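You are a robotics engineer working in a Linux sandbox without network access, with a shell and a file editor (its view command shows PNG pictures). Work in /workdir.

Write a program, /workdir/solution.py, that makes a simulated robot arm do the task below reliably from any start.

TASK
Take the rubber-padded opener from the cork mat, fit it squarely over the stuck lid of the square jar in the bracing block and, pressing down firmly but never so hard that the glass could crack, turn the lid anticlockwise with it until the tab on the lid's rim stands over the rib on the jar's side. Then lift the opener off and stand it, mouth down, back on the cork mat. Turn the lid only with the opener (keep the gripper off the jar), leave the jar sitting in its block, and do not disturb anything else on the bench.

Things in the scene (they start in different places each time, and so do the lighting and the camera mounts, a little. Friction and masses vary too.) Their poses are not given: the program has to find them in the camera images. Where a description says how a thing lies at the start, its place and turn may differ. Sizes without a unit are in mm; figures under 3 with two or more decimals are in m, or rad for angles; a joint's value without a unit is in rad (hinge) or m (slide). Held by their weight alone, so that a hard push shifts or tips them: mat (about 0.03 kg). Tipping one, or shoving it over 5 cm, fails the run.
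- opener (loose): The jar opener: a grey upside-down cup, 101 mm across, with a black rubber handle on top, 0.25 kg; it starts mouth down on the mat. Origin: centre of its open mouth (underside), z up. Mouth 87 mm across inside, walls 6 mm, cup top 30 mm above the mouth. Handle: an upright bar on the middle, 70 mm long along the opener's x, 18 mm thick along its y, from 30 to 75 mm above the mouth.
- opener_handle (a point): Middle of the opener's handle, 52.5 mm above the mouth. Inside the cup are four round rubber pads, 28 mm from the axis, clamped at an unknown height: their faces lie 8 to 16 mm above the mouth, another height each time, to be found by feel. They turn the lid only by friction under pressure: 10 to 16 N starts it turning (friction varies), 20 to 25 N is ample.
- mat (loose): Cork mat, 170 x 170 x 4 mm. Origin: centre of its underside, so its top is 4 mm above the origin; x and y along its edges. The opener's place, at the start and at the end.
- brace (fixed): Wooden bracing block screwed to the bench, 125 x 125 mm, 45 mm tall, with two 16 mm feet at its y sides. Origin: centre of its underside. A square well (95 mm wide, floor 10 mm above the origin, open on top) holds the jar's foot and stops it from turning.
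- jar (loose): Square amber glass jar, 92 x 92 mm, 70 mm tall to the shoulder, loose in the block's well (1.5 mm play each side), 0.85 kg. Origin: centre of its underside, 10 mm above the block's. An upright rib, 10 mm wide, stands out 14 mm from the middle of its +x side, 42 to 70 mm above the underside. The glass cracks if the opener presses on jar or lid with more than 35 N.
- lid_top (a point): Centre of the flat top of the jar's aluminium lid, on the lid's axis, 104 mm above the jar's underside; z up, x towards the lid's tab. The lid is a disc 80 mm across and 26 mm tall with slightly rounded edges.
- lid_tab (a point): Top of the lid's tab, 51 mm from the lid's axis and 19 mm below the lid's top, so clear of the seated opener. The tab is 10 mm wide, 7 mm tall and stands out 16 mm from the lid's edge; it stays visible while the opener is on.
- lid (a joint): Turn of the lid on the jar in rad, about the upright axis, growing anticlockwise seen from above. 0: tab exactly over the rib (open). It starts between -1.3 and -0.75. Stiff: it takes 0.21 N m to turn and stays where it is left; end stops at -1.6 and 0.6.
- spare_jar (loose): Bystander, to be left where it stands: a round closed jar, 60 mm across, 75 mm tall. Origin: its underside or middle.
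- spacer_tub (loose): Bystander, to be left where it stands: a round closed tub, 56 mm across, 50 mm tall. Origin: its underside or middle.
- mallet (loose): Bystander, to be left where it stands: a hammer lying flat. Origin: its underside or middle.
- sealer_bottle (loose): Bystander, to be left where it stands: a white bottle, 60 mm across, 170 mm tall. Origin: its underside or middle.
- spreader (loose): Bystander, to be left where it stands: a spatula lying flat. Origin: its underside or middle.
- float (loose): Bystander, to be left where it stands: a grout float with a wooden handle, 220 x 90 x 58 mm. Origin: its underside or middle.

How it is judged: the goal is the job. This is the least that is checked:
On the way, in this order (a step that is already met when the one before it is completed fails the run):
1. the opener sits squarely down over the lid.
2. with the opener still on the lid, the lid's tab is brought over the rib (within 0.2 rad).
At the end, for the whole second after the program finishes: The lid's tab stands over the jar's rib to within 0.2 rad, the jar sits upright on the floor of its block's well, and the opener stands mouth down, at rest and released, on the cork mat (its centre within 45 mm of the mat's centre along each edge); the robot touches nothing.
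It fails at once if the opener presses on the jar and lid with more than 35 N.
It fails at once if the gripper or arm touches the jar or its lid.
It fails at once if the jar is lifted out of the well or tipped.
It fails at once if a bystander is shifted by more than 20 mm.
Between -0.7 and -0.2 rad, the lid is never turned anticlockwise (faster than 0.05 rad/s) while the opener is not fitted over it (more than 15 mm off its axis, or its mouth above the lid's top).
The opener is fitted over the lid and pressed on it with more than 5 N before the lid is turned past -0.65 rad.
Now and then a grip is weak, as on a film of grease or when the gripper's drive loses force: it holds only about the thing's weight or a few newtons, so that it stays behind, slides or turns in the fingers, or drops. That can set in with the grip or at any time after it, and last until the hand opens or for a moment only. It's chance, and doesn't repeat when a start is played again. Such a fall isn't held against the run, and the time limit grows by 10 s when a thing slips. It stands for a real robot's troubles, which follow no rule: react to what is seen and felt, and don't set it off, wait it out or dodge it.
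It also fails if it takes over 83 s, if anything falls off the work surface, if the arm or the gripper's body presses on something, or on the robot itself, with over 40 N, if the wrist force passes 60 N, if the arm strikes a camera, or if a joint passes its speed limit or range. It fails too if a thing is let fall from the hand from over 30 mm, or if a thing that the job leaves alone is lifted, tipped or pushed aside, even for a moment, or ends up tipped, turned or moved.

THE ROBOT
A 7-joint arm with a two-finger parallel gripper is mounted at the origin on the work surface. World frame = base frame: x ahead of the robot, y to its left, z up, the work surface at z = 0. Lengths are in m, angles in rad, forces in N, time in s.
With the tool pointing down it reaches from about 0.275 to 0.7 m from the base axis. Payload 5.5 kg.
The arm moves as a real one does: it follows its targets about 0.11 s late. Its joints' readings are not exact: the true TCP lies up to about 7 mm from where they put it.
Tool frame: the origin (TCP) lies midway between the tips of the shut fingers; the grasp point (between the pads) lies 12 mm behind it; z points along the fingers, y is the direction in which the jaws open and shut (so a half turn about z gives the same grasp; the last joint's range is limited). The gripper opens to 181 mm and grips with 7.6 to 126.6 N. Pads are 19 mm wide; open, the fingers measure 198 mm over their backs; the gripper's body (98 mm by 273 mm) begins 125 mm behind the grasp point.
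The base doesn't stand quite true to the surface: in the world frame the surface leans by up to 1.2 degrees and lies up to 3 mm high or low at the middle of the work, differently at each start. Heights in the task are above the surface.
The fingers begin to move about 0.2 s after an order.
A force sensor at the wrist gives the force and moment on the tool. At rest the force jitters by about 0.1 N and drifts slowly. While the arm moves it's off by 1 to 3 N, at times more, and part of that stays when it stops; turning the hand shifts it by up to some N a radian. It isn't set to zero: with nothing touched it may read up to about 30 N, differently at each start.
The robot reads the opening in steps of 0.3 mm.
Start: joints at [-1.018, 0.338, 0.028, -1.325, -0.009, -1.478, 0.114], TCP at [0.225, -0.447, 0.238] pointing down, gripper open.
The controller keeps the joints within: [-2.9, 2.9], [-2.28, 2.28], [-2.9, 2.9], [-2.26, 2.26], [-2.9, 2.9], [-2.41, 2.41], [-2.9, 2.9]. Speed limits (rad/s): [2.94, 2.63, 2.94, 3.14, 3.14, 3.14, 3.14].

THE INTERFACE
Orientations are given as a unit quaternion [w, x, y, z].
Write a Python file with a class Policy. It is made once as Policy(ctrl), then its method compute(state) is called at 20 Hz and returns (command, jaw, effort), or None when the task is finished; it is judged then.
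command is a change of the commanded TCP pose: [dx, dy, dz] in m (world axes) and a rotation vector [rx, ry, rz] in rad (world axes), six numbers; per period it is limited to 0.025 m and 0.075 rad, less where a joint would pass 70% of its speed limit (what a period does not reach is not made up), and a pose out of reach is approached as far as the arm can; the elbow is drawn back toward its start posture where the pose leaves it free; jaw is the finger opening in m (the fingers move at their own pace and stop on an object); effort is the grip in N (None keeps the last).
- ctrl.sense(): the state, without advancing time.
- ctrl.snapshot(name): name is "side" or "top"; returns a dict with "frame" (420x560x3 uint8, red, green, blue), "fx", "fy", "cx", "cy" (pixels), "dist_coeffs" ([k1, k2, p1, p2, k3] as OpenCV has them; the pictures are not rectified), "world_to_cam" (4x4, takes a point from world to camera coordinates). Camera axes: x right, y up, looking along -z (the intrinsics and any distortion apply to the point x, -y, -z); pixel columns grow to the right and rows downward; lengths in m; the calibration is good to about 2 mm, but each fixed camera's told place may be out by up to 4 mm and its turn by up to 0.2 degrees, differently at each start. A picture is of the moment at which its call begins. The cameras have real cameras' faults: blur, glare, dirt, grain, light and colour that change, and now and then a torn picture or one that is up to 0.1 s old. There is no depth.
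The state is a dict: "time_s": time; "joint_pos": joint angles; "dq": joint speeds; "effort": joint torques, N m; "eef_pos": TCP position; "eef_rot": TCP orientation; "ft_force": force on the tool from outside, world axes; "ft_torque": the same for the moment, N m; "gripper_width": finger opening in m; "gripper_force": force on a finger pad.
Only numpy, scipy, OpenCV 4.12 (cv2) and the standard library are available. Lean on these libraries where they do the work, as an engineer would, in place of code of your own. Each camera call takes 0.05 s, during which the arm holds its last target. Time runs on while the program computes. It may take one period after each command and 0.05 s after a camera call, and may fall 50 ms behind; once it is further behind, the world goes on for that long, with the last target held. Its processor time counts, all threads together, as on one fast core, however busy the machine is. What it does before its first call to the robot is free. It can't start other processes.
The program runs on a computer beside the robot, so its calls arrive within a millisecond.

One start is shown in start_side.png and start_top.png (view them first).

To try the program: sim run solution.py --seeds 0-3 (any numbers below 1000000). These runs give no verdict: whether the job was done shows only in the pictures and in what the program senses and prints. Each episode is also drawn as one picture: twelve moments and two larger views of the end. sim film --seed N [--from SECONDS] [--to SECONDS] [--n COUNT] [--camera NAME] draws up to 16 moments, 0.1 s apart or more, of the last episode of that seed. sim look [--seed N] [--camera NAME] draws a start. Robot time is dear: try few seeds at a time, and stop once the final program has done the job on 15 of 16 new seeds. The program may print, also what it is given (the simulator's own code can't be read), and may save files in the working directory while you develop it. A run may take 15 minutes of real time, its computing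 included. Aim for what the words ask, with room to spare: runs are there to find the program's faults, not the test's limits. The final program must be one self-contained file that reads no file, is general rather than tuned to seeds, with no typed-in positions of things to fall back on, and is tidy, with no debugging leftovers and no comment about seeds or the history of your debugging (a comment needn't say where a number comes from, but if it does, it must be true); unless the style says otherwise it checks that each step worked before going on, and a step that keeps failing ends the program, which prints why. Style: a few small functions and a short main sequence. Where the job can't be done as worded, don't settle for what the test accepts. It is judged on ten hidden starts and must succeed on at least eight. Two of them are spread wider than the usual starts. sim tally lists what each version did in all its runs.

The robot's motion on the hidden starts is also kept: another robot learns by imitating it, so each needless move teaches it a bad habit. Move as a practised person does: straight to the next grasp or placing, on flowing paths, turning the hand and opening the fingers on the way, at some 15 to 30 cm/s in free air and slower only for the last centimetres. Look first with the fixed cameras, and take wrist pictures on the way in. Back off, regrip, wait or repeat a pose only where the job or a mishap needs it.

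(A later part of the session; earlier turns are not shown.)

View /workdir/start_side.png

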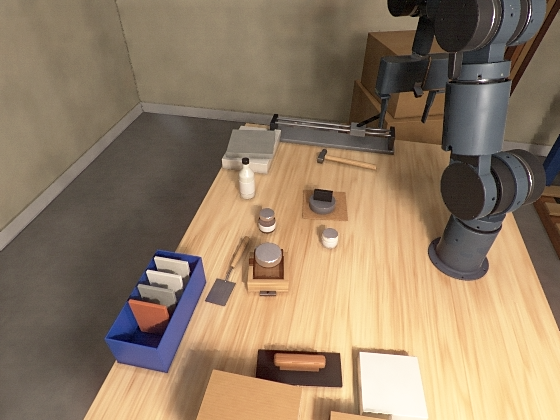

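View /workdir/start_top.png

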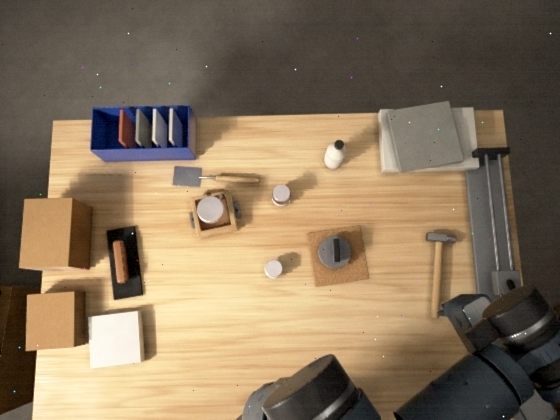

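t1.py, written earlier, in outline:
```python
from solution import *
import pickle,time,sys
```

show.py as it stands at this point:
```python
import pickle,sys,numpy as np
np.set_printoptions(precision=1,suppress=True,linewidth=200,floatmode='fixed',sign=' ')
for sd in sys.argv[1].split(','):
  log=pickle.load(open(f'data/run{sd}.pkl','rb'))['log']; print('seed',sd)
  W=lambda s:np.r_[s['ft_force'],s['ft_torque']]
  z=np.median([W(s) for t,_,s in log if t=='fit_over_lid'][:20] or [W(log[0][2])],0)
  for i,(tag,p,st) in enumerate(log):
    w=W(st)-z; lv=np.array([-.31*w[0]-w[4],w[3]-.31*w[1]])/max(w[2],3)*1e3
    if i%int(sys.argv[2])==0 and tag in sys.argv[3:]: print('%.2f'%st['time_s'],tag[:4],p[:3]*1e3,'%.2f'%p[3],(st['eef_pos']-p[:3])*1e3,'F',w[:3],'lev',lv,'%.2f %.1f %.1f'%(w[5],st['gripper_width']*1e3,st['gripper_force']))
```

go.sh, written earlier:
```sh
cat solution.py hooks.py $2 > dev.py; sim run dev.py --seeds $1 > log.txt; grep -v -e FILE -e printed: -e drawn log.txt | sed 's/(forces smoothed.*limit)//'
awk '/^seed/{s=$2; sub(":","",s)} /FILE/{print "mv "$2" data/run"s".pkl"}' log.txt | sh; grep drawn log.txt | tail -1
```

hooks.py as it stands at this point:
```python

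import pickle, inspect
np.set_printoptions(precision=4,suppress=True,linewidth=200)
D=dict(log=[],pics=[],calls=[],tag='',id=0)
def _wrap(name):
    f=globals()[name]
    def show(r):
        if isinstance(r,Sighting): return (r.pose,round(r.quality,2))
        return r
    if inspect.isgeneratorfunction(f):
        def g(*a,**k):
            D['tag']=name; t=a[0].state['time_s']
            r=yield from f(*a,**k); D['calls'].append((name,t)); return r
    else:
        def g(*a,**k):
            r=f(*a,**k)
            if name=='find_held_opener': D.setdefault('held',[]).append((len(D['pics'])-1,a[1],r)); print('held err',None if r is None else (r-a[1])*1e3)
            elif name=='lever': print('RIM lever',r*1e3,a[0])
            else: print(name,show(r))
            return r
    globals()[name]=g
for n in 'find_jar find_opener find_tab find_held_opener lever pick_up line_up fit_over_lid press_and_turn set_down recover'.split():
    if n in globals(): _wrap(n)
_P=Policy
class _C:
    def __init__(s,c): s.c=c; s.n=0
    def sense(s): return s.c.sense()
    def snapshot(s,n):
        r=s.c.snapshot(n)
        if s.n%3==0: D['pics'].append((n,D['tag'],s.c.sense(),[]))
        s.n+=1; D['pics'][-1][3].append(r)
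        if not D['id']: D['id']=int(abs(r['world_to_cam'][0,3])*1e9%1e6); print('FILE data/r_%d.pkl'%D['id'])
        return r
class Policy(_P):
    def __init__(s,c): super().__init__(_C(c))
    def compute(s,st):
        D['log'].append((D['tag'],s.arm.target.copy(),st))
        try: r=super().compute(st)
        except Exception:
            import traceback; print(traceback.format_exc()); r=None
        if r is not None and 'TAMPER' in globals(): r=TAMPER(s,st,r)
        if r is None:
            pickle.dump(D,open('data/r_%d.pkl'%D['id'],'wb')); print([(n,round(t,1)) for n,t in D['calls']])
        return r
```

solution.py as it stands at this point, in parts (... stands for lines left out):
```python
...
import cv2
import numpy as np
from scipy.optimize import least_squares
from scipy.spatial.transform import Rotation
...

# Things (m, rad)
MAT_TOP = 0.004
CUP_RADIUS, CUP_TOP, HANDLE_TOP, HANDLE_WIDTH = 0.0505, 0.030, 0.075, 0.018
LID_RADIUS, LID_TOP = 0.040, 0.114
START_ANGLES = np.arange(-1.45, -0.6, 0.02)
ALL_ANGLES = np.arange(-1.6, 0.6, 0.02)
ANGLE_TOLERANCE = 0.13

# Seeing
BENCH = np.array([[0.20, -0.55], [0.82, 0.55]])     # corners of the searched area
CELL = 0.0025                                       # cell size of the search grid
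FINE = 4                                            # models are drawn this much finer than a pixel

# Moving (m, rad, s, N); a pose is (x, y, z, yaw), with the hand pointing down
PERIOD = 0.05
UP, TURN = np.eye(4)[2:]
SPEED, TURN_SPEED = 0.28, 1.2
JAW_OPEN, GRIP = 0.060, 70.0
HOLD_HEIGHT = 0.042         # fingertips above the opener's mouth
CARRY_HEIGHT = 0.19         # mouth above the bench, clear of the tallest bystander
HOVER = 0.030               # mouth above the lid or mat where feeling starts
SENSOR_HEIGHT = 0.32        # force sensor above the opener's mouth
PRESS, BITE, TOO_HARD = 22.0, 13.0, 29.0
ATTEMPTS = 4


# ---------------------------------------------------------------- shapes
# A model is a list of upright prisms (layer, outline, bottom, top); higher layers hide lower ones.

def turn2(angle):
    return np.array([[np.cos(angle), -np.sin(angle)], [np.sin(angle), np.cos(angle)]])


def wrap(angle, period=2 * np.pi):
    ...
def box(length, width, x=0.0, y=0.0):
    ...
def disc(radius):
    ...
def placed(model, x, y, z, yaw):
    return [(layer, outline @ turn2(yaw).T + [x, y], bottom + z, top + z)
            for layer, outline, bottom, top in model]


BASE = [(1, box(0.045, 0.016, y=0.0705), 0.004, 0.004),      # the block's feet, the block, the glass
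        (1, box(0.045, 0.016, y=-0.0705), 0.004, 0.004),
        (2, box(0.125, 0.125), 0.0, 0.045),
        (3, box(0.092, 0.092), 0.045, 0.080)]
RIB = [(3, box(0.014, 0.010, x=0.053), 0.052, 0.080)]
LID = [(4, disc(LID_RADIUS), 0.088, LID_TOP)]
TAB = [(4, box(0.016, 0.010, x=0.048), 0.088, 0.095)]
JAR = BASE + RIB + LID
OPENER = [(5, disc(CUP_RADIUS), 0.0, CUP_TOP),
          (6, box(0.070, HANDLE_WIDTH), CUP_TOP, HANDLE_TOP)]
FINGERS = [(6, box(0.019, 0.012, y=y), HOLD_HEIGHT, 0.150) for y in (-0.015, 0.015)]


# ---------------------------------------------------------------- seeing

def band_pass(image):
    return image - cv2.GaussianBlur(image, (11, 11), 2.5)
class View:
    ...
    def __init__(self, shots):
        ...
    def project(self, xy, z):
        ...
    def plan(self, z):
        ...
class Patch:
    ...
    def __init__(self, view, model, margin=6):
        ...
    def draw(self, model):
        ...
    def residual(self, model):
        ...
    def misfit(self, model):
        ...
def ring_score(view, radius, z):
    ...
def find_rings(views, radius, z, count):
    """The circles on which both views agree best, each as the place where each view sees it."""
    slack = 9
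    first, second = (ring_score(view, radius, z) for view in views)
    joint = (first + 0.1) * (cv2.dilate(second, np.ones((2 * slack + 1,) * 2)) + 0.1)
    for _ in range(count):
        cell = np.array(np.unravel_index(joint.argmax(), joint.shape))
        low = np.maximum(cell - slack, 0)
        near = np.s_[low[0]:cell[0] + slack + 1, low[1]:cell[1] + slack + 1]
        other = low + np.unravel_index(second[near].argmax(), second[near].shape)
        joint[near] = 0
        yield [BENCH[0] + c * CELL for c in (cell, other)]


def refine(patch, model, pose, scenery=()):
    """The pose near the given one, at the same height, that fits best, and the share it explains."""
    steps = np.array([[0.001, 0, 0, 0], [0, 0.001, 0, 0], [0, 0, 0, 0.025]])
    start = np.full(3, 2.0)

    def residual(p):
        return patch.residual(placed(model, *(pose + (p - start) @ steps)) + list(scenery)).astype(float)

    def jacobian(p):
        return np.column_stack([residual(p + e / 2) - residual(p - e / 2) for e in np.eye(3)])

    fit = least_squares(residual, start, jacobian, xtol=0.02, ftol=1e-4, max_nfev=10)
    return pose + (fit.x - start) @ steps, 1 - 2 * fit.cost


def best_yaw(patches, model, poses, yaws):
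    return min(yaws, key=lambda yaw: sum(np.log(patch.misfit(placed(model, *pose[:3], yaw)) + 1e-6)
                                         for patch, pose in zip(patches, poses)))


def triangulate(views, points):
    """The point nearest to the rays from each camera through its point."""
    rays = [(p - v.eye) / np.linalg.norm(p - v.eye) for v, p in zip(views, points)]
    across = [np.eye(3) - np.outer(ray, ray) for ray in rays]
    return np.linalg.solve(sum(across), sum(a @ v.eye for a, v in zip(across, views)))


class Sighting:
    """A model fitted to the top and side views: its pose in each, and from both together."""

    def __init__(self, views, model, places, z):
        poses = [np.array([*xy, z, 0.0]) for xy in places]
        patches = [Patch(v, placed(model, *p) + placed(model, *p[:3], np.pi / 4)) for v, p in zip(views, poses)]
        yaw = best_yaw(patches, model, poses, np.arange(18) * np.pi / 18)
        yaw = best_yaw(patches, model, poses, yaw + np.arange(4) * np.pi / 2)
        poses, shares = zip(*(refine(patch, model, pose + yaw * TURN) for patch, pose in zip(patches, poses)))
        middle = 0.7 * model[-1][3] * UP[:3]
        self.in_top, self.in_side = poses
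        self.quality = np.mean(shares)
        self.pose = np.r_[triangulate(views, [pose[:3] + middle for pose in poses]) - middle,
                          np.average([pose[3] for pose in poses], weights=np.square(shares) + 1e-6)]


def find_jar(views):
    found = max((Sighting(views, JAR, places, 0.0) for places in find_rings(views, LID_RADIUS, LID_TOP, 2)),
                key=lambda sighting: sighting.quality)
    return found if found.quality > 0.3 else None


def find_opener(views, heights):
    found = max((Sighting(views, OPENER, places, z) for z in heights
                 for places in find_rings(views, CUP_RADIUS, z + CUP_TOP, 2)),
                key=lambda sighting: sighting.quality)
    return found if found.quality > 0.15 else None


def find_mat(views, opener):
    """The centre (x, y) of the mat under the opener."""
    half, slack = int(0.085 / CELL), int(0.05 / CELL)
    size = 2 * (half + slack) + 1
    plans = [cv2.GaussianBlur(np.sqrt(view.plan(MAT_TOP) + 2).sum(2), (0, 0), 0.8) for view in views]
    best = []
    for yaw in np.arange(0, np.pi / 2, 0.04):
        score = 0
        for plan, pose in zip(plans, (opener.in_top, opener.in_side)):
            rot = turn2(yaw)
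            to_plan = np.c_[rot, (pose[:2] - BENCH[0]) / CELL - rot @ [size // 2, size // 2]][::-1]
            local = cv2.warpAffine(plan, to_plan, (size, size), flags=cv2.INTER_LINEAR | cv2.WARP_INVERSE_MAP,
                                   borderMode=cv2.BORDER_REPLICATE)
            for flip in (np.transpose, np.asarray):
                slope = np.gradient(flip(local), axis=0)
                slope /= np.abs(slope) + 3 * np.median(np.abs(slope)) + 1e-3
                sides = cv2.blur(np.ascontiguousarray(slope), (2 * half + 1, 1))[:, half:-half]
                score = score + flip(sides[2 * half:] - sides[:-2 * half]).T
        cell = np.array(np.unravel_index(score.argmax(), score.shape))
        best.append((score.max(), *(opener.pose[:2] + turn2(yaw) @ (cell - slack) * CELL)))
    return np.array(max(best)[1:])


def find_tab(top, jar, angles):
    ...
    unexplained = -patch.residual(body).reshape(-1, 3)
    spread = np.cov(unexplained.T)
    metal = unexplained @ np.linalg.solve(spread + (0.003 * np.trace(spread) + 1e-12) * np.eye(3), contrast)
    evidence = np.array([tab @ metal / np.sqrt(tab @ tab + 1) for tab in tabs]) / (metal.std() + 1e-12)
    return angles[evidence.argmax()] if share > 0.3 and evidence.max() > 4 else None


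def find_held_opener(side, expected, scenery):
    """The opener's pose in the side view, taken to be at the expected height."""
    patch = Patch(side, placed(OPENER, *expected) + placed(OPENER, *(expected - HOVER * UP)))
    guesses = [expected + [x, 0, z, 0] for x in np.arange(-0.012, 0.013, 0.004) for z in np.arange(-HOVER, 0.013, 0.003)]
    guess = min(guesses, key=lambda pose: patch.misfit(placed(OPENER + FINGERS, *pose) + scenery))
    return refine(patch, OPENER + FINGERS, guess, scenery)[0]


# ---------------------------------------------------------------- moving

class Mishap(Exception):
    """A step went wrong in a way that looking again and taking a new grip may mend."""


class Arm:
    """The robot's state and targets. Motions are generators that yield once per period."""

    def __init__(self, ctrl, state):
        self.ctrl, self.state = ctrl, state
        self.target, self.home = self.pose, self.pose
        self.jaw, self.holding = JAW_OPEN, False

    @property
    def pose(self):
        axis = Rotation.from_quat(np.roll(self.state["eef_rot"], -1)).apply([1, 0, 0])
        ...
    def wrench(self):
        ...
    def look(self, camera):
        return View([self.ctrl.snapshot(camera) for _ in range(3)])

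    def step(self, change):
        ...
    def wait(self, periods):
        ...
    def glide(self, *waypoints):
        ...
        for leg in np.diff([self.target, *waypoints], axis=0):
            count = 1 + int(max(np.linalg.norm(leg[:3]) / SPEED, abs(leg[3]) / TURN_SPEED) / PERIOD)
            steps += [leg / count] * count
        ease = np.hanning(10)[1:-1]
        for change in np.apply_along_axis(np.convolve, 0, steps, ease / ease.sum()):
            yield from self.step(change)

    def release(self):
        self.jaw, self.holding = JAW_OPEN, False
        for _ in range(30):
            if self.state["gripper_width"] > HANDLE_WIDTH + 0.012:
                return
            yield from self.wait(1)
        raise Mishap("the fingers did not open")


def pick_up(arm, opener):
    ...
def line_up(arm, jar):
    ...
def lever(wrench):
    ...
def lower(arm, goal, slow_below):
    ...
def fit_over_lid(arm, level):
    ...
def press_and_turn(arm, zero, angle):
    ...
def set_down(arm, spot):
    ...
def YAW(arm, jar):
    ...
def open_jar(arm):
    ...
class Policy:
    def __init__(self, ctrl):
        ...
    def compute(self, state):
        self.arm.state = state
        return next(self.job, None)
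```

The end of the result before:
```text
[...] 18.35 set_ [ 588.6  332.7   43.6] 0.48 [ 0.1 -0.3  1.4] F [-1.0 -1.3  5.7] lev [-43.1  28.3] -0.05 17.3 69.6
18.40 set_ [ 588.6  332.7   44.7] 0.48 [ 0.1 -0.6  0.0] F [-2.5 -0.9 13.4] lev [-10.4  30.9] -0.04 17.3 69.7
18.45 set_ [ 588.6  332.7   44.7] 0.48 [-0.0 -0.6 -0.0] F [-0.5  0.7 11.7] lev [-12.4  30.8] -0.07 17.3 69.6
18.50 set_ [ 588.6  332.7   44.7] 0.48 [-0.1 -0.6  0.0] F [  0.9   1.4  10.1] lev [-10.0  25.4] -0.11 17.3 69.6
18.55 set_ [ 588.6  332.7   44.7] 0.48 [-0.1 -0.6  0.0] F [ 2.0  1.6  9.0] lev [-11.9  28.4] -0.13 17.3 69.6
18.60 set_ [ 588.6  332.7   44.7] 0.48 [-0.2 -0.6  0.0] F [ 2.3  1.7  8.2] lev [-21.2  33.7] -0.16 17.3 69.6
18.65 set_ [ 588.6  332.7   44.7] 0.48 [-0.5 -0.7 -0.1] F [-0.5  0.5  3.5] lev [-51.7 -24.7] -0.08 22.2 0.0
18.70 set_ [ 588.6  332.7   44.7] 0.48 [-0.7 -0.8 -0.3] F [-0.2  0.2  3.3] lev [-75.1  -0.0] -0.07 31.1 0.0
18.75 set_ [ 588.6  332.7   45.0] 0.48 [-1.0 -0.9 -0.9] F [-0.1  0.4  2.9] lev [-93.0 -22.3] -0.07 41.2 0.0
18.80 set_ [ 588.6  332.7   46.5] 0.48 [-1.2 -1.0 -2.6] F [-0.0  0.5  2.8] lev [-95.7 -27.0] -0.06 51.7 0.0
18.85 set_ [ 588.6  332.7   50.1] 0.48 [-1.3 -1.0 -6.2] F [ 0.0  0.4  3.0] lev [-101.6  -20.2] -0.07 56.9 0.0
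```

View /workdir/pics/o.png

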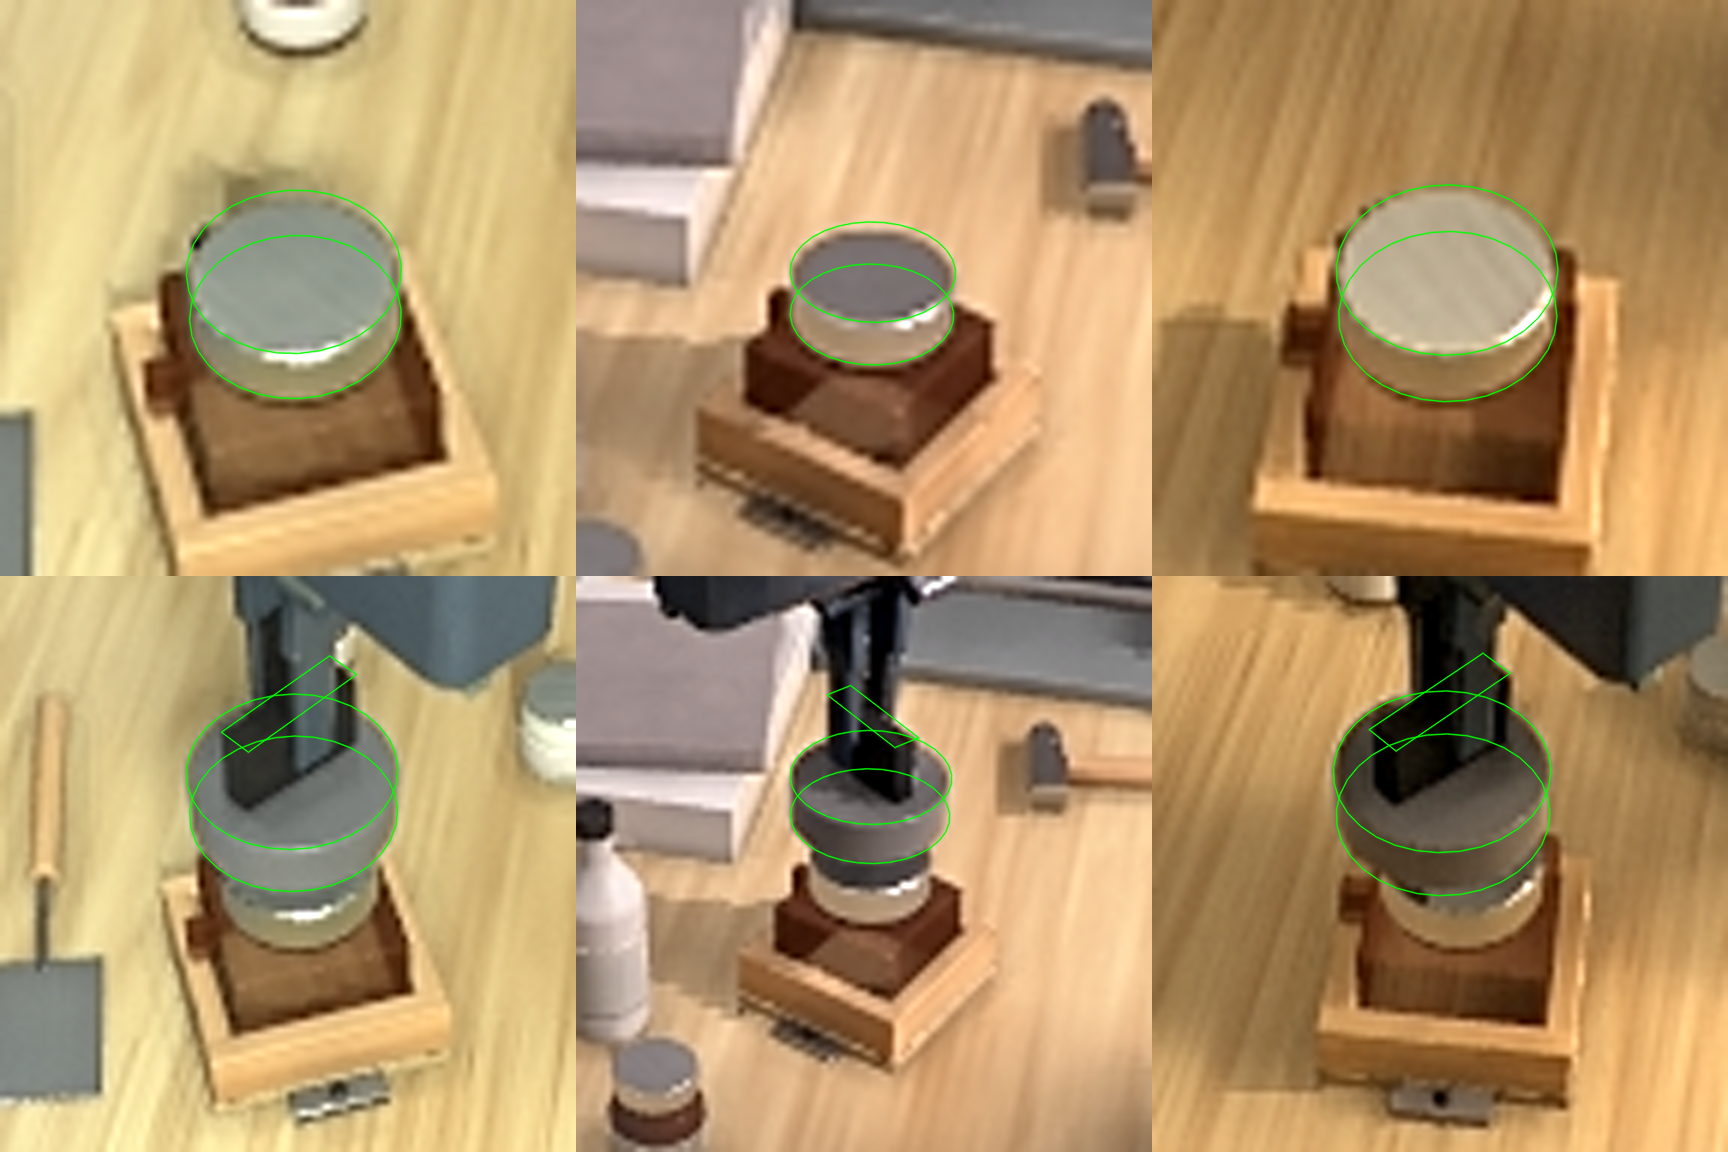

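```bash
cd /workdir; cat > t7.py <<'E'
from t1 import *
import copy
BEV=[(4,disc(.040),.089,.1125),(4.5,disc(.0375),.114,.114)]
WELL=[(3.5,box(.092,.092),.010,.010)]
R={}; ims=[]
for i in range(40):
    d=pickle.load(open(f'data/s{i}.pkl','rb'))
    V=[View(d[c][:3]) for c in('top','side')]
    j=find_jar(V);o=find_opener(V,[MAT_TOP])
    VO=[copy.copy(v) for v in V]
    for v in VO: v.image=cv2.morphologyEx(v.image,cv2.MORPH_OPEN,np.ones((3,3)))
    for name,M,vs in(('whole',None,V),('lid',LID,V),('bev',BEV,V),('lid_open',LID,VO),('bev_open',BEV,VO)):
        L=[p if M is None else refine(Patch(v,placed(M,*p),4),M,p,placed(BASE+RIB,*p))[0] for v,p in zip(vs,(j.in_top,j.in_side))]
        P=triangulate(V,[l[:3]+[0,0,.1] for l in L])
        R.setdefault(name,[]).append(np.r_[(L[0]-j.in_top)[:2],(L[1]-j.in_side)[:2],(L[1]-L[0])[0]-(o.in_side-o.in_top)[0],P[2]-.1-o.pose[2]+.004]*1e3)
    if i<24: ims.append(overlay(V[1],placed(BEV[:1],*L[1])+placed(BEV[:1],*(L[1]-.0235*UP)),7,20))
for k,v in R.items(): print(k,np.mean(v,0).round(1),np.std(v,0).round(1),v[1].round(1))
cv2.imwrite('pics/o.png',np.vstack([np.hstack(ims[i:i+6]) for i in range(0,24,6)]))
E
OMP_NUM_THREADS=1 python3 t7.py
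```

View /workdir/pics/o.png

```text
whole [ 0.   0.   0.   0.  -0.2 -0.6] [0.  0.  0.  0.  1.6 7.2] [ 0.   0.   0.   0.  -2.  -0.6]
lid [ 0.1  0.   0.7 -2.8  0.5  2. ] [0.4 0.6 0.9 1.8 1.6 8.4] [-0.5  0.5  1.4 -3.6 -0.1  3.4]
bev [ 0.4  0.   0.6 -2.5  0.   1.8] [0.5 0.7 0.8 1.5 1.6 7.2] [ 0.1  0.9  0.9 -3.  -1.1  3.2]
lid_open [ 0.2  0.1  0.7 -2.9  0.3  2.2] [0.4 0.6 0.8 1.7 1.6 8.2] [-0.4  0.3  1.7 -5.   0.2  4.5]
bev_open [ 0.6 -0.   0.6 -2.5 -0.1  1.8] [0.5 0.9 0.8 1.4 1.5 7.3] [-0.   0.7  1.6 -4.2 -0.4  4.2]
```

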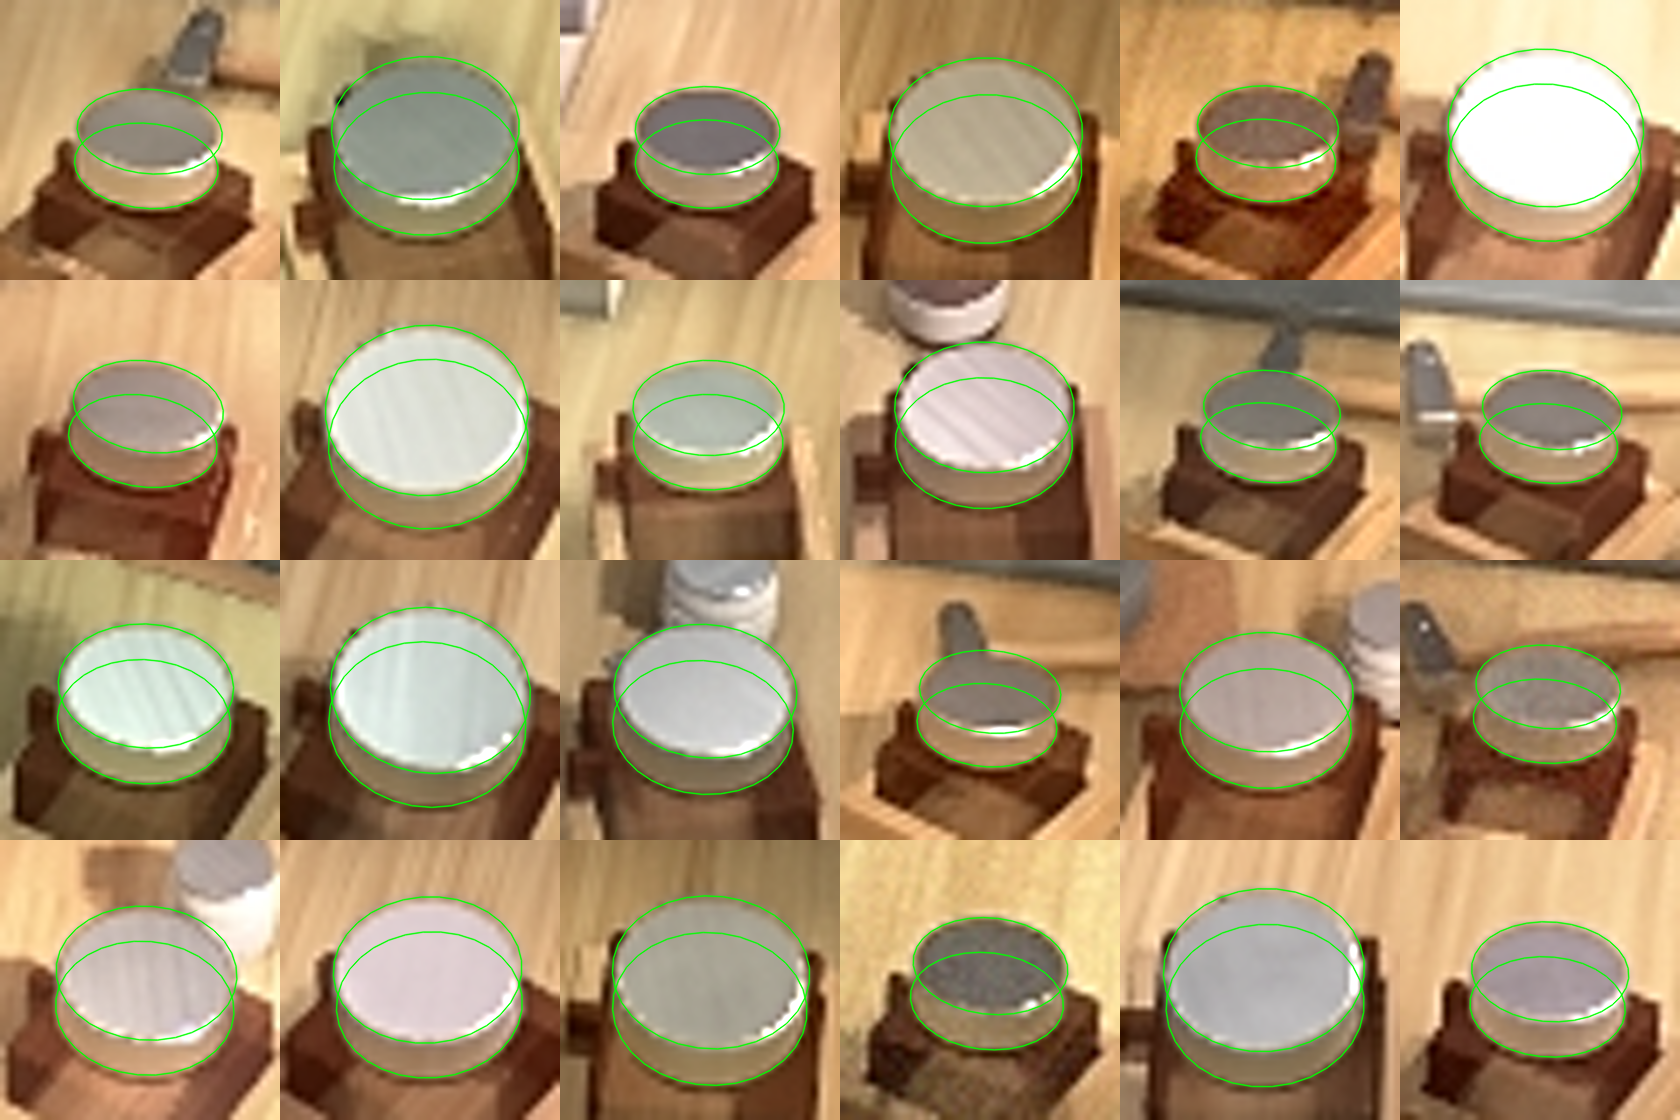

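```bash
cd /workdir; python3 - <<'E'
s=open('solution.py').read()
def between(a,b,new):
    global s
    i=s.index(a); j=s.index(b,i) if b else len(s); s=s[:i]+new+s[j:]
s=s.replace("LID = [(4, disc(LID_RADIUS), 0.088, LID_TOP)]","LID = [(4, disc(LID_RADIUS), 0.089, 0.1125),                 # the side, and the flat within its rounded edge\n       (5, disc(0.0375), LID_TOP, LID_TOP)]")
s=s.replace("[(6, box(0.019","[(7, box(0.019").replace("(6, box(0.070","(7, box(0.070").replace("[(5, disc(CUP","[(6, disc(CUP")
s=s.replace("HOLD_HEIGHT = 0.042","HOLD_HEIGHT = 0.045").replace("PRESS, BITE, TOO_HARD = 22.0, 13.0, 29.0","PRESS = 22.0                # force on the lid while turning\nBITE = 13.0                 # force at which the pads start to take the lid along").replace("ANGLE_TOLERANCE = 0.13","ANGLE_TOLERANCE = 0.14")
between('def refine','def best_yaw','''def refine(patch, model, pose, scenery=(), turning=True):
    """The pose near the given one, at the same height, that fits best, and the share it explains."""
    steps = np.array([[0.001, 0, 0, 0], [0, 0.001, 0, 0], [0, 0, 0, 0.025]])[:2 + turning]
    start = np.full(len(steps), 2.0)

    def residual(p):
        return patch.residual(placed(model, *(pose + (p - start) @ steps)) + list(scenery)).astype(float)

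    def jacobian(p):
        return np.column_stack([residual(p + e / 2) - residual(p - e / 2) for e in np.eye(len(p))])

    fit = least_squares(residual, start, jacobian, xtol=0.02, ftol=1e-4, max_nfev=10)
    return pose + (fit.x - start) @ steps, 1 - 2 * fit.cost


''')
between('class Sighting','def find_mat','''class Sighting:
    """A thing's pose in the top and side views, and from both together by a point at the given height."""

    def __init__(self, views, poses, height):
        self.in_top, self.in_side = poses
        point = triangulate(views, [(pose + height * UP)[:3] for pose in poses])
        self.pose = np.r_[point, (poses[0][3] + poses[1][3]) / 2] - height * UP


def fit_model(views, model, places, z):
    """The share of the views that the model explains near the places, and its pose in each view."""
    poses = [np.array([*xy, z, 0.0]) for xy in places]
    patches = [Patch(v, placed(model, *p) + placed(model, *p[:3], np.pi / 4)) for v, p in zip(views, poses)]
    yaw = best_yaw(patches, model, poses, np.arange(18) * np.pi / 18)
    yaw = best_yaw(patches, model, poses, yaw + np.arange(4) * np.pi / 2)
    poses, shares = zip(*(refine(patch, model, pose + yaw * TURN) for patch, pose in zip(patches, poses)))
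    return np.mean(shares), poses


def search(views, name, model, radius, ring_height, heights):
    """Search the bench for a model with a round top, standing at one of the heights."""
    found = []
    for z in heights:
        for roundness, places in find_rings(views, radius, z + ring_height, 2):
            share, poses = fit_model(views, model, places, z)
            found.append((share * roundness, poses))
    score, poses = max(found, key=lambda candidate: candidate[0])
    if score < MIN_SCORE:
        raise GiveUp(f"the {name} is not to be seen standing on the bench")
    return poses


def find_jar(views):
    poses = search(views, "jar", JAR, LID_RADIUS, LID_TOP, [0.0])
    lids = [refine(Patch(view, placed(LID, *pose)), LID, pose, placed(BASE + RIB, *pose), turning=False)[0]
            for view, pose in zip(views, poses)]
    return Sighting(views, lids, LID_TOP - 0.010)


def find_opener(views, heights):
    return Sighting(views, search(views, "opener", OPENER, CUP_RADIUS, CUP_TOP, heights), CUP_TOP + 0.010)


''')
s=s.replace('''        joint[near] = 0
        yield [BENCH[0] + c * CELL for c in (cell, other)]
''','''        yield joint.max(), [BENCH[0] + c * CELL for c in (cell, other)]
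        joint[near] = 0
''').replace("each as the place where each view sees it.","each with its score and its place in each view.")
s=s.replace("FINE = 4 ","MIN_SCORE = 0.05                                    # weakest match that counts as a find\nFINE = 4 ")
between('def find_held_opener','# -------','''def find_held_opener(side, expected, scenery):
    """The pose in the side view of the opener in the hand, which may have slid down in the fingers."""
    patch = Patch(side, placed(OPENER, *expected) + placed(OPENER, *(expected - HOVER * UP)))
    guesses = [expected + [x, 0, z, 0]
               for x in np.arange(-0.016, 0.017, 0.004) for z in np.arange(-HOVER, 0.013, 0.003)]
    guess = min(guesses, key=lambda pose: patch.misfit(placed(OPENER + FINGERS, *pose) + scenery))
    cup = Patch(side, placed(OPENER[:1], *guess))
    return refine(cup, OPENER, guess, scenery + placed(FINGERS, *guess), turning=False)[0]


''')
between('class Mishap','class Arm','')
s=s.replace('''# ---------------------------------------------------------------- shapes''','''class Mishap(Exception):
    """A step went wrong in a way that looking again and taking a new grip may mend."""


class GiveUp(Exception):
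    """The job cannot be finished."""


# ---------------------------------------------------------------- shapes''')
between('    def release','class Policy','''    def lower(self, goal, slow_below):
        """Sink towards the goal until something is touched; returns the wrench before the touch."""
        readings = [self.wrench]
        while self.pose[2] > goal[2]:
            speed = np.clip(6 * (self.target[2] - slow_below), 0.009, 0.030)
            yield from self.step(np.r_[0.25 * (goal - self.target)[:2], -speed * PERIOD, 0])
            zero = np.median(readings[-15:], axis=0)
            if self.wrench[2] - zero[2] > 4:
                yield from self.step(0.6 * (self.pose[2] - self.target[2]) * UP)      # take back the arm's lag
                return zero
            readings.append(self.wrench)
        raise Mishap("the opener met nothing on the way down")

    def grip(self):
        self.jaw = 0.0
        for _ in range(20):
            yield from self.wait(1)
            if abs(self.state["gripper_width"] - HANDLE_WIDTH) < 0.002 and self.state["gripper_force"] > 0.5:
                self.holding = True
                yield from self.wait(1)
                return
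        raise Mishap("the fingers missed the handle")

    def release(self):
        self.jaw, self.holding = JAW_OPEN, False
        for _ in range(40):
            yield from self.wait(1)
            if self.state["gripper_width"] > HANDLE_WIDTH + 0.010:
                return
        raise GiveUp("the fingers do not open")


def bearing(point):
    return np.arctan2(point[1], point[0])


def lever(wrench):
    """Where (x, y) from the hand's axis the opener is being pushed up."""
    fx, fy, fz, mx, my, _ = wrench
    return np.array([-my - SENSOR_HEIGHT * fx, mx - SENSOR_HEIGHT * fy]) / max(fz, 1.0)


# ---------------------------------------------------------------- the job

class Scene:
    """What is known of the bench, first from the cameras and then from the steps taken."""

    def __init__(self, arm):
        views = [arm.look("top"), arm.look("side")]
        opener = find_opener(views, [MAT_TOP])
        self.jar = find_jar(views)
        self.opener = opener.pose                               # where it stands or last stood
        self.mat = np.r_[find_mat(views, opener), opener.pose[2]]
        self.side_eye = views[1].eye
        self.angle = find_tab(views[0], self.jar, START_ANGLES)
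        if self.angle is None:
            raise GiveUp("the lid's tab is not to be seen")


def pick_up(arm, scene):
    grasp = scene.opener + HOLD_HEIGHT * UP
    easy = np.clip(arm.target[3], bearing(grasp) - 0.6, bearing(grasp) + 0.6)
    grasp[3] = easy + wrap(grasp[3] - easy, np.pi)
    above = np.r_[grasp[:2], max(0.16, grasp[2] + 0.06), grasp[3]]
    yield from arm.glide(above, grasp)
    yield from arm.grip()


def working_yaw(arm, scene):
    """The nearest yaw that leaves the wrist room to turn the lid and the side camera a view of the cup."""
    yaws = bearing(scene.jar.pose) + np.arange(-1.6, 0.7, 0.05)
    sight = (scene.jar.pose + LID_TOP * UP)[:3] - scene.side_eye
    if -sight[2] > 0.82 * np.linalg.norm(sight[:2]):
        yaws = yaws[np.abs(np.cos(yaws - bearing(sight))) > 0.68]
    return yaws[np.abs(yaws - arm.target[3]).argmin()]


def line_up(arm, scene):
    """Carry the opener over the lid; returns the hand pose that centres its mouth on the lid's top."""
    jar = scene.jar
    level = np.r_[jar.pose[:3], working_yaw(arm, scene)] + (LID_TOP + HOLD_HEIGHT) * UP
    yield from arm.carry(level + HOVER * UP)
    yield from arm.wait(3)
    side = arm.look("side")
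    expected = np.r_[jar.in_side[:2], LID_TOP, level[3]] + (arm.pose - level) * [1, 1, 1, 0]
    error = (find_held_opener(side, expected, placed(JAR, *jar.in_side)) - expected)[:3]
    # One view leaves the error open along its line of sight. Take the smallest error that fits,
    # unless the opener hangs so low that it must have slid.
    sight = expected[:3] - side.eye
    sag = sight[2] * (error[:2] @ sight[:2]) / (sight[:2] @ sight[:2]) - error[2]
    weighted = sight * [1, 1, 2 if sag < 0.009 else 0]
    level[:3] -= error - sight * (weighted @ error) / (weighted @ sight)
    return level


def fit_over_lid(arm, level):
    """Lower the cup until its pads rest on the lid; returns the wrench with nothing touched.

    The pads meet the lid deep and near the axis, the cup's rim meets it high and far out.
    """
    for _ in range(5):
        zero = yield from arm.lower(level - 0.026 * UP, level[2])
        contact = arm.pose[2]
        depth = level[2] - contact
        if depth > 0.011:
            return zero
        towards = lever((yield from arm.wait(3)) - zero)
        reach = np.linalg.norm(towards)
        if depth > 0.0015 and reach < 0.018 + 2.5 * depth:
            return zero
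        level = np.r_[level[:2] + 0.0035 * towards / reach, max(contact, level[2] - 0.002), level[3]]
        yield from arm.glide(level + 0.006 * UP)
    raise Mishap("the cup keeps landing on the lid's edge")


def press_and_turn(arm, scene, zero):
    """Screw the pads down on the lid and turn it until its tab is over the rib.

    The pressure is built up only once the hand is turning: the arm's joints stick as a turn
    starts, which under full load would drive the force past what the glass bears.
    """
    direction, seated = -np.sign(scene.angle), arm.pose
    rate, spun, last = 0.0, 0.0, (arm.wrench - zero)[2]
    for _ in range(160):
        force = (arm.wrench - zero)[:3]
        excess = force[2] - np.interp(spun, [0.20, 0.38], [2.0, PRESS])
        wanted = min(np.interp(spun, [0.4, 0.6], [0.35, 0.5]), 0.25 + 2 * abs(scene.angle))
        rate = min(rate + 0.08, wanted * np.interp(force[2], [PRESS + 3, PRESS + 7], [1, 0]))
        rise = max(2.2e-5 * excess + 2.5e-5 * (force[2] - last), -0.0003)
        give = 3e-5 * (force[:2] - np.clip(force[:2], -1.5, 1.5))
        before, last = arm.pose[3], force[2]
        yield from arm.step(np.r_[give, rise, direction * rate * PERIOD])
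        turned = wrap(arm.pose[3] - before)
        spun += direction * turned
        if spun > 0.2 and (arm.wrench - zero)[2] > BITE:
            scene.angle += turned
        if direction * scene.angle > -0.01:
            return
        if seated[2] - arm.pose[2] > 0.006:
            raise Mishap("the opener gives way under the pressure")
    raise Mishap("the lid does not turn")


def set_down(arm, scene):
    yaw = np.clip(arm.target[3], bearing(scene.mat) - 1.6, bearing(scene.mat) + 1.6)
    stand = np.r_[scene.mat, yaw] + HOLD_HEIGHT * UP
    yield from arm.carry(stand + HOVER * UP)
    yield from arm.lower(stand - 0.025 * UP, stand[2] - 0.002)
    scene.opener = stand - HOLD_HEIGHT * UP
    yield from arm.release()
    yield from arm.glide(arm.target + 0.08 * UP)


def withdraw(arm):
    """Go back to the start pose, out of both cameras' way."""
    yield from arm.glide(np.r_[arm.target[:2], arm.home[2], arm.target[3]], arm.home)


def check_lid(arm, scene):
    """Measure the lid's angle anew."""
    angle = find_tab(arm.look("top"), scene.jar, ALL_ANGLES)
    if angle is None:
        yield from withdraw(arm)
        angle = find_tab(arm.look("top"), scene.jar, ALL_ANGLES)
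    if angle is None:
        raise GiveUp("the lid was turned, but its tab cannot be seen to confirm it")
    scene.angle = angle


def recover(arm, scene):
    """Let go, and find the opener wherever it has come to stand."""
    yield from arm.release()
    yield from withdraw(arm)
    views = [arm.look("top"), arm.look("side")]
    scene.opener = find_opener(views, [MAT_TOP, LID_TOP - 0.010]).pose


def open_jar(arm):
    scene = Scene(arm)
    for _ in range(ATTEMPTS):
        try:
            yield from pick_up(arm, scene)
            if abs(scene.angle) > ANGLE_TOLERANCE:
                level = yield from line_up(arm, scene)
                zero = yield from fit_over_lid(arm, level)
                yield from press_and_turn(arm, scene, zero)
            yield from set_down(arm, scene)
            yield from check_lid(arm, scene)
            if abs(scene.angle) <= ANGLE_TOLERANCE:
                return
            print(f"The tab stands {scene.angle:+.2f} rad from the rib.")
        except Mishap as mishap:
            print(f"Mishap: {mishap}.")
            yield from recover(arm, scene)
    raise GiveUp(f"not done after {ATTEMPTS} attempts")


''')
s=s.replace('''    def lower(self''','''    def carry(self, goal):
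        """Take the opener to the goal, over everything on the bench."""
        height = CARRY_HEIGHT + HOLD_HEIGHT
        yield from self.glide(np.r_[self.target[:2], height, self.target[3]], np.r_[goal[:2], height, goal[3]], goal)

    def lower(self''')
s=s.replace('''        return View([self.ctrl.snapshot(camera) for _ in range(3)])
''','''        shots = [self.ctrl.snapshot(camera) for _ in range(3)]
        self.state = self.ctrl.sense()
        return View(shots)
''')
s=s.replace('''        return next(self.job, None)
''','''        try:
            return next(self.job, None)
        except GiveUp as reason:
            print(f"Stopping: {reason}.")
            return None
''')
open('solution.py','w').write(s)
h=open('hooks.py').read()
h=h.replace("D['calls'].append((name,t)); return r","D['calls'].append((name,t))\n            if name=='fit_over_lid': print('depth %.1f'%((a[1][2]-a[0].pose[2])*1e3))\n            return r")
open('hooks.py','w').write(h)
E
cat > t8.py <<'E'
from t1 import *
import solution
class A:
    def __init__(s,d): s.d=d
    def look(s,c): return View(s.d[c][:3])
for i in range(40):
    d=pickle.load(open(f'data/s{i}.pkl','rb')); V=[View(d[c][:3]) for c in('top','side')]
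    sc=Scene(A(d))
    f=lambda M,r,h,z:' '.join('%.3f'%(ro*fit_model(V,M,p,z)[0]) for ro,p in find_rings(V,r,z+h,3))
    print(i,'%.2f'%sc.angle,'|',f(JAR,.04,.114,0),'|',f(OPENER,.0505,.03,.004),'|',f(OPENER,.0505,.03,.104))
E
OMP_NUM_THREADS=1 python3 t8.py && sh go.sh 1-4 && python3 show.py 1,3 2 press_and_turn
```

```text
0 -0.97 | 0.322 0.055 0.051 | 0.123 0.014 0.059 | 0.016 0.008 0.014
1 -1.05 | 0.315 0.087 0.035 | 0.216 0.118 0.015 | 0.014 0.010 0.009
2 -0.91 | 0.436 0.090 0.058 | 0.185 0.078 0.013 | 0.011 0.015 0.015
3 -0.93 | 0.459 0.100 0.068 | 0.192 0.019 0.072 | 0.022 0.016 0.026
4 -0.77 | 0.350 0.066 0.048 | 0.149 0.066 0.019 | 0.018 0.012 0.007
5 -0.99 | 0.399 0.076 0.066 | 0.181 0.028 0.012 | 0.033 0.051 0.010
6 -1.17 | 0.438 0.074 0.017 | 0.253 0.091 0.011 | 0.022 0.017 0.008
7 -0.87 | 0.513 0.115 0.102 | 0.236 0.115 0.099 | 0.033 0.025 0.044
8 -0.95 | 0.450 0.087 0.073 | 0.273 0.026 0.092 | 0.036 0.018 0.007
9 -0.89 | 0.412 0.085 0.015 | 0.230 0.109 0.012 | 0.011 0.017 0.043
10 -0.87 | 0.297 0.049 0.024 | 0.202 0.073 0.016 | 0.013 0.018 0.006
11 -0.95 | 0.348 0.081 0.070 | 0.227 0.083 0.010 | 0.013 0.012 0.012
12 -0.77 | 0.450 0.085 0.069 | 0.251 0.097 0.016 | 0.023 0.022 0.049
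13 -1.21 | 0.421 0.099 0.082 | 0.139 0.020 0.064 | 0.018 0.012 0.021
14 -0.93 | 0.403 0.059 0.051 | 0.181 0.024 0.018 | 0.022 0.008 0.030
15 -1.13 | 0.346 0.063 0.020 | 0.306 0.101 0.107 | 0.007 0.017 0.011
16 -1.17 | 0.448 0.069 0.066 | 0.247 0.115 0.085 | 0.018 0.008 0.007
17 -0.95 | 0.298 0.013 0.031 | 0.239 0.014 0.027 | 0.019 0.014 0.007
18 -0.89 | 0.356 0.084 0.079 | 0.335 0.101 0.010 | 0.011 0.026 0.017
19 -1.05 | 0.470 0.106 0.096 | 0.168 0.015 0.082 | 0.021 0.018 0.010
20 -1.29 | 0.426 0.088 0.067 | 0.164 0.099 0.021 | 0.015 0.013 0.006
21 -1.17 | 0.355 0.055 0.016 | 0.106 0.028 0.043 | 0.024 0.012 0.009
22 -1.19 | 0.357 0.097 0.013 | 0.172 0.079 0.009 | 0.018 0.013 0.022
23 -0.93 | 0.460 0.073 0.072 | 0.222 0.098 0.022 | 0.025 0.015 0.009
24 -1.11 | 0.399 0.078 0.027 | 0.205 0.106 0.072 | 0.015 0.013 0.010
25 -0.87 | 0.357 0.055 0.068 | 0.190 0.033 0.070 | 0.018 0.012 0.011
26 -0.83 | 0.414 0.063 0.067 | 0.221 0.106 0.022 | 0.031 0.016 0.026
27 -1.13 | 0.268 0.064 0.049 | 0.272 0.088 0.084 | 0.020 0.007 0.043
28 -0.99 | 0.287 0.024 0.020 | 0.292 0.066 0.080 | 0.018 0.013 0.012
29 -1.03 | 0.307 0.036 0.068 | 0.123 0.015 0.049 | 0.026 0.011 0.011
30 -0.89 | 0.455 0.068 0.061 | 0.232 0.093 0.023 | 0.023 0.015 0.019
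31 -1.11 | 0.422 0.086 0.069 | 0.246 0.015 0.060 | 0.017 0.016 0.027
32 -1.21 | 0.627 0.106 0.088 | 0.235 0.094 0.100 | 0.021 0.021 0.009
33 -1.27 | 0.426 0.091 0.057 | 0.173 0.010 0.011 | 0.029 0.008 0.007
34 -1.21 | 0.432 0.096 0.082 | 0.216 0.108 0.023 | 0.013 0.008 0.012
35 -0.95 | 0.458 0.080 0.076 | 0.231 0.018 0.072 | 0.019 0.053 0.010
36 -1.01 | 0.427 0.042 0.069 | 0.210 0.104 0.019 | 0.036 0.012 0.010
37 -0.91 | 0.387 0.084 0.066 | 0.276 0.103 0.117 | 0.015 0.013 0.046
38 -1.05 | 0.243 0.030 0.028 | 0.171 0.022 0.073 | 0.016 0.021 0.026
39 -0.75 | 0.604 0.127 0.122 | 0.231 0.096 0.028 | 0.040 0.016 0.009
seed 1: ran (1.79 s, 0.19 s of it while the program computed)
  peaks : {'wrist_N': 0.03, 'joint_speed': 0.0}
    Traceback (most recent call last):
      File "/workdir/dev.py", line 620, in compute
        try: r=super().compute(st)
               ~~~~~~~~~~~~~~~^^^^
      File "/workdir/dev.py", line 577, in compute
        return next(self.job, None)
      File "/workdir/dev.py", line 550, in open_jar
        scene = Scene(arm)
      File "/workdir/dev.py", line 421, in __init__
        opener = find_opener(views, [MAT_TOP])
      File "/workdir/dev.py", line 601, in g
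        else: print(name,show(r))
                         ~~~~^^^
      File "/workdir/dev.py", line 588, in show
        if isinstance(r,Sighting): return (r.pose,round(r.quality,2))
                                                        ^^^^^^^^^
    AttributeError: 'Sighting' object has no attribute 'quality'
    
    []
seed 2: ran (1.77 s, 0.17 s of it while the program computed)
  peaks : {'wrist_N': 0.04, 'joint_speed': 0.0}
    Traceback (most recent call last):
      File "/workdir/dev.py", line 620, in compute
        try: r=super().compute(st)
               ~~~~~~~~~~~~~~~^^^^
      File "/workdir/dev.py", line 577, in compute
        return next(self.job, None)
      File "/workdir/dev.py", line 550, in open_jar
        scene = Scene(arm)
      File "/workdir/dev.py", line 421, in __init__
        opener = find_opener(views, [MAT_TOP])
      File "/workdir/dev.py", line 601, in g
        else: print(name,show(r))
                         ~~~~^^^
      File "/workdir/dev.py", line 588, in show
        if isinstance(r,Sighting): return (r.pose,round(r.quality,2))
                                                        ^^^^^^^^^
    AttributeError: 'Sighting' object has no attribute 'quality'
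    
    []
seed 3: ran (1.77 s, 0.17 s of it while the program computed)
  peaks : {'wrist_N': 0.03, 'joint_speed': 0.0}
    Traceback (most recent call last):
      File "/workdir/dev.py", line 620, in compute
        try: r=super().compute(st)
               ~~~~~~~~~~~~~~~^^^^
      File "/workdir/dev.py", line 577, in compute
        return next(self.job, None)
      File "/workdir/dev.py", line 550, in open_jar
        scene = Scene(arm)
      File "/workdir/dev.py", line 421, in __init__
        opener = find_opener(views, [MAT_TOP])
      File "/workdir/dev.py", line 601, in g
        else: print(name,show(r))
                         ~~~~^^^
      File "/workdir/dev.py", line 588, in show
        if isinstance(r,Sighting): return (r.pose,round(r.quality,2))
                                                        ^^^^^^^^^
    AttributeError: 'Sighting' object has no attribute 'quality'
    
    []
seed 4: ran (1.78 s, 0.18 s of it while the program computed)
  peaks : {'wrist_N': 0.03, 'joint_speed': 0.0}
    Traceback (most recent call last):
      File "/workdir/dev.py", line 620, in compute
        try: r=super().compute(st)
               ~~~~~~~~~~~~~~~^^^^
      File "/workdir/dev.py", line 577, in compute
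        return next(self.job, None)
      File "/workdir/dev.py", line 550, in open_jar
        scene = Scene(arm)
      File "/workdir/dev.py", line 421, in __init__
        opener = find_opener(views, [MAT_TOP])
      File "/workdir/dev.py", line 601, in g
        else: print(name,show(r))
                         ~~~~^^^
      File "/workdir/dev.py", line 588, in show
        if isinstance(r,Sighting): return (r.pose,round(r.quality,2))
                                                        ^^^^^^^^^
    AttributeError: 'Sighting' object has no attribute 'quality'
    
    []
4 run
seed 1
seed 3
```

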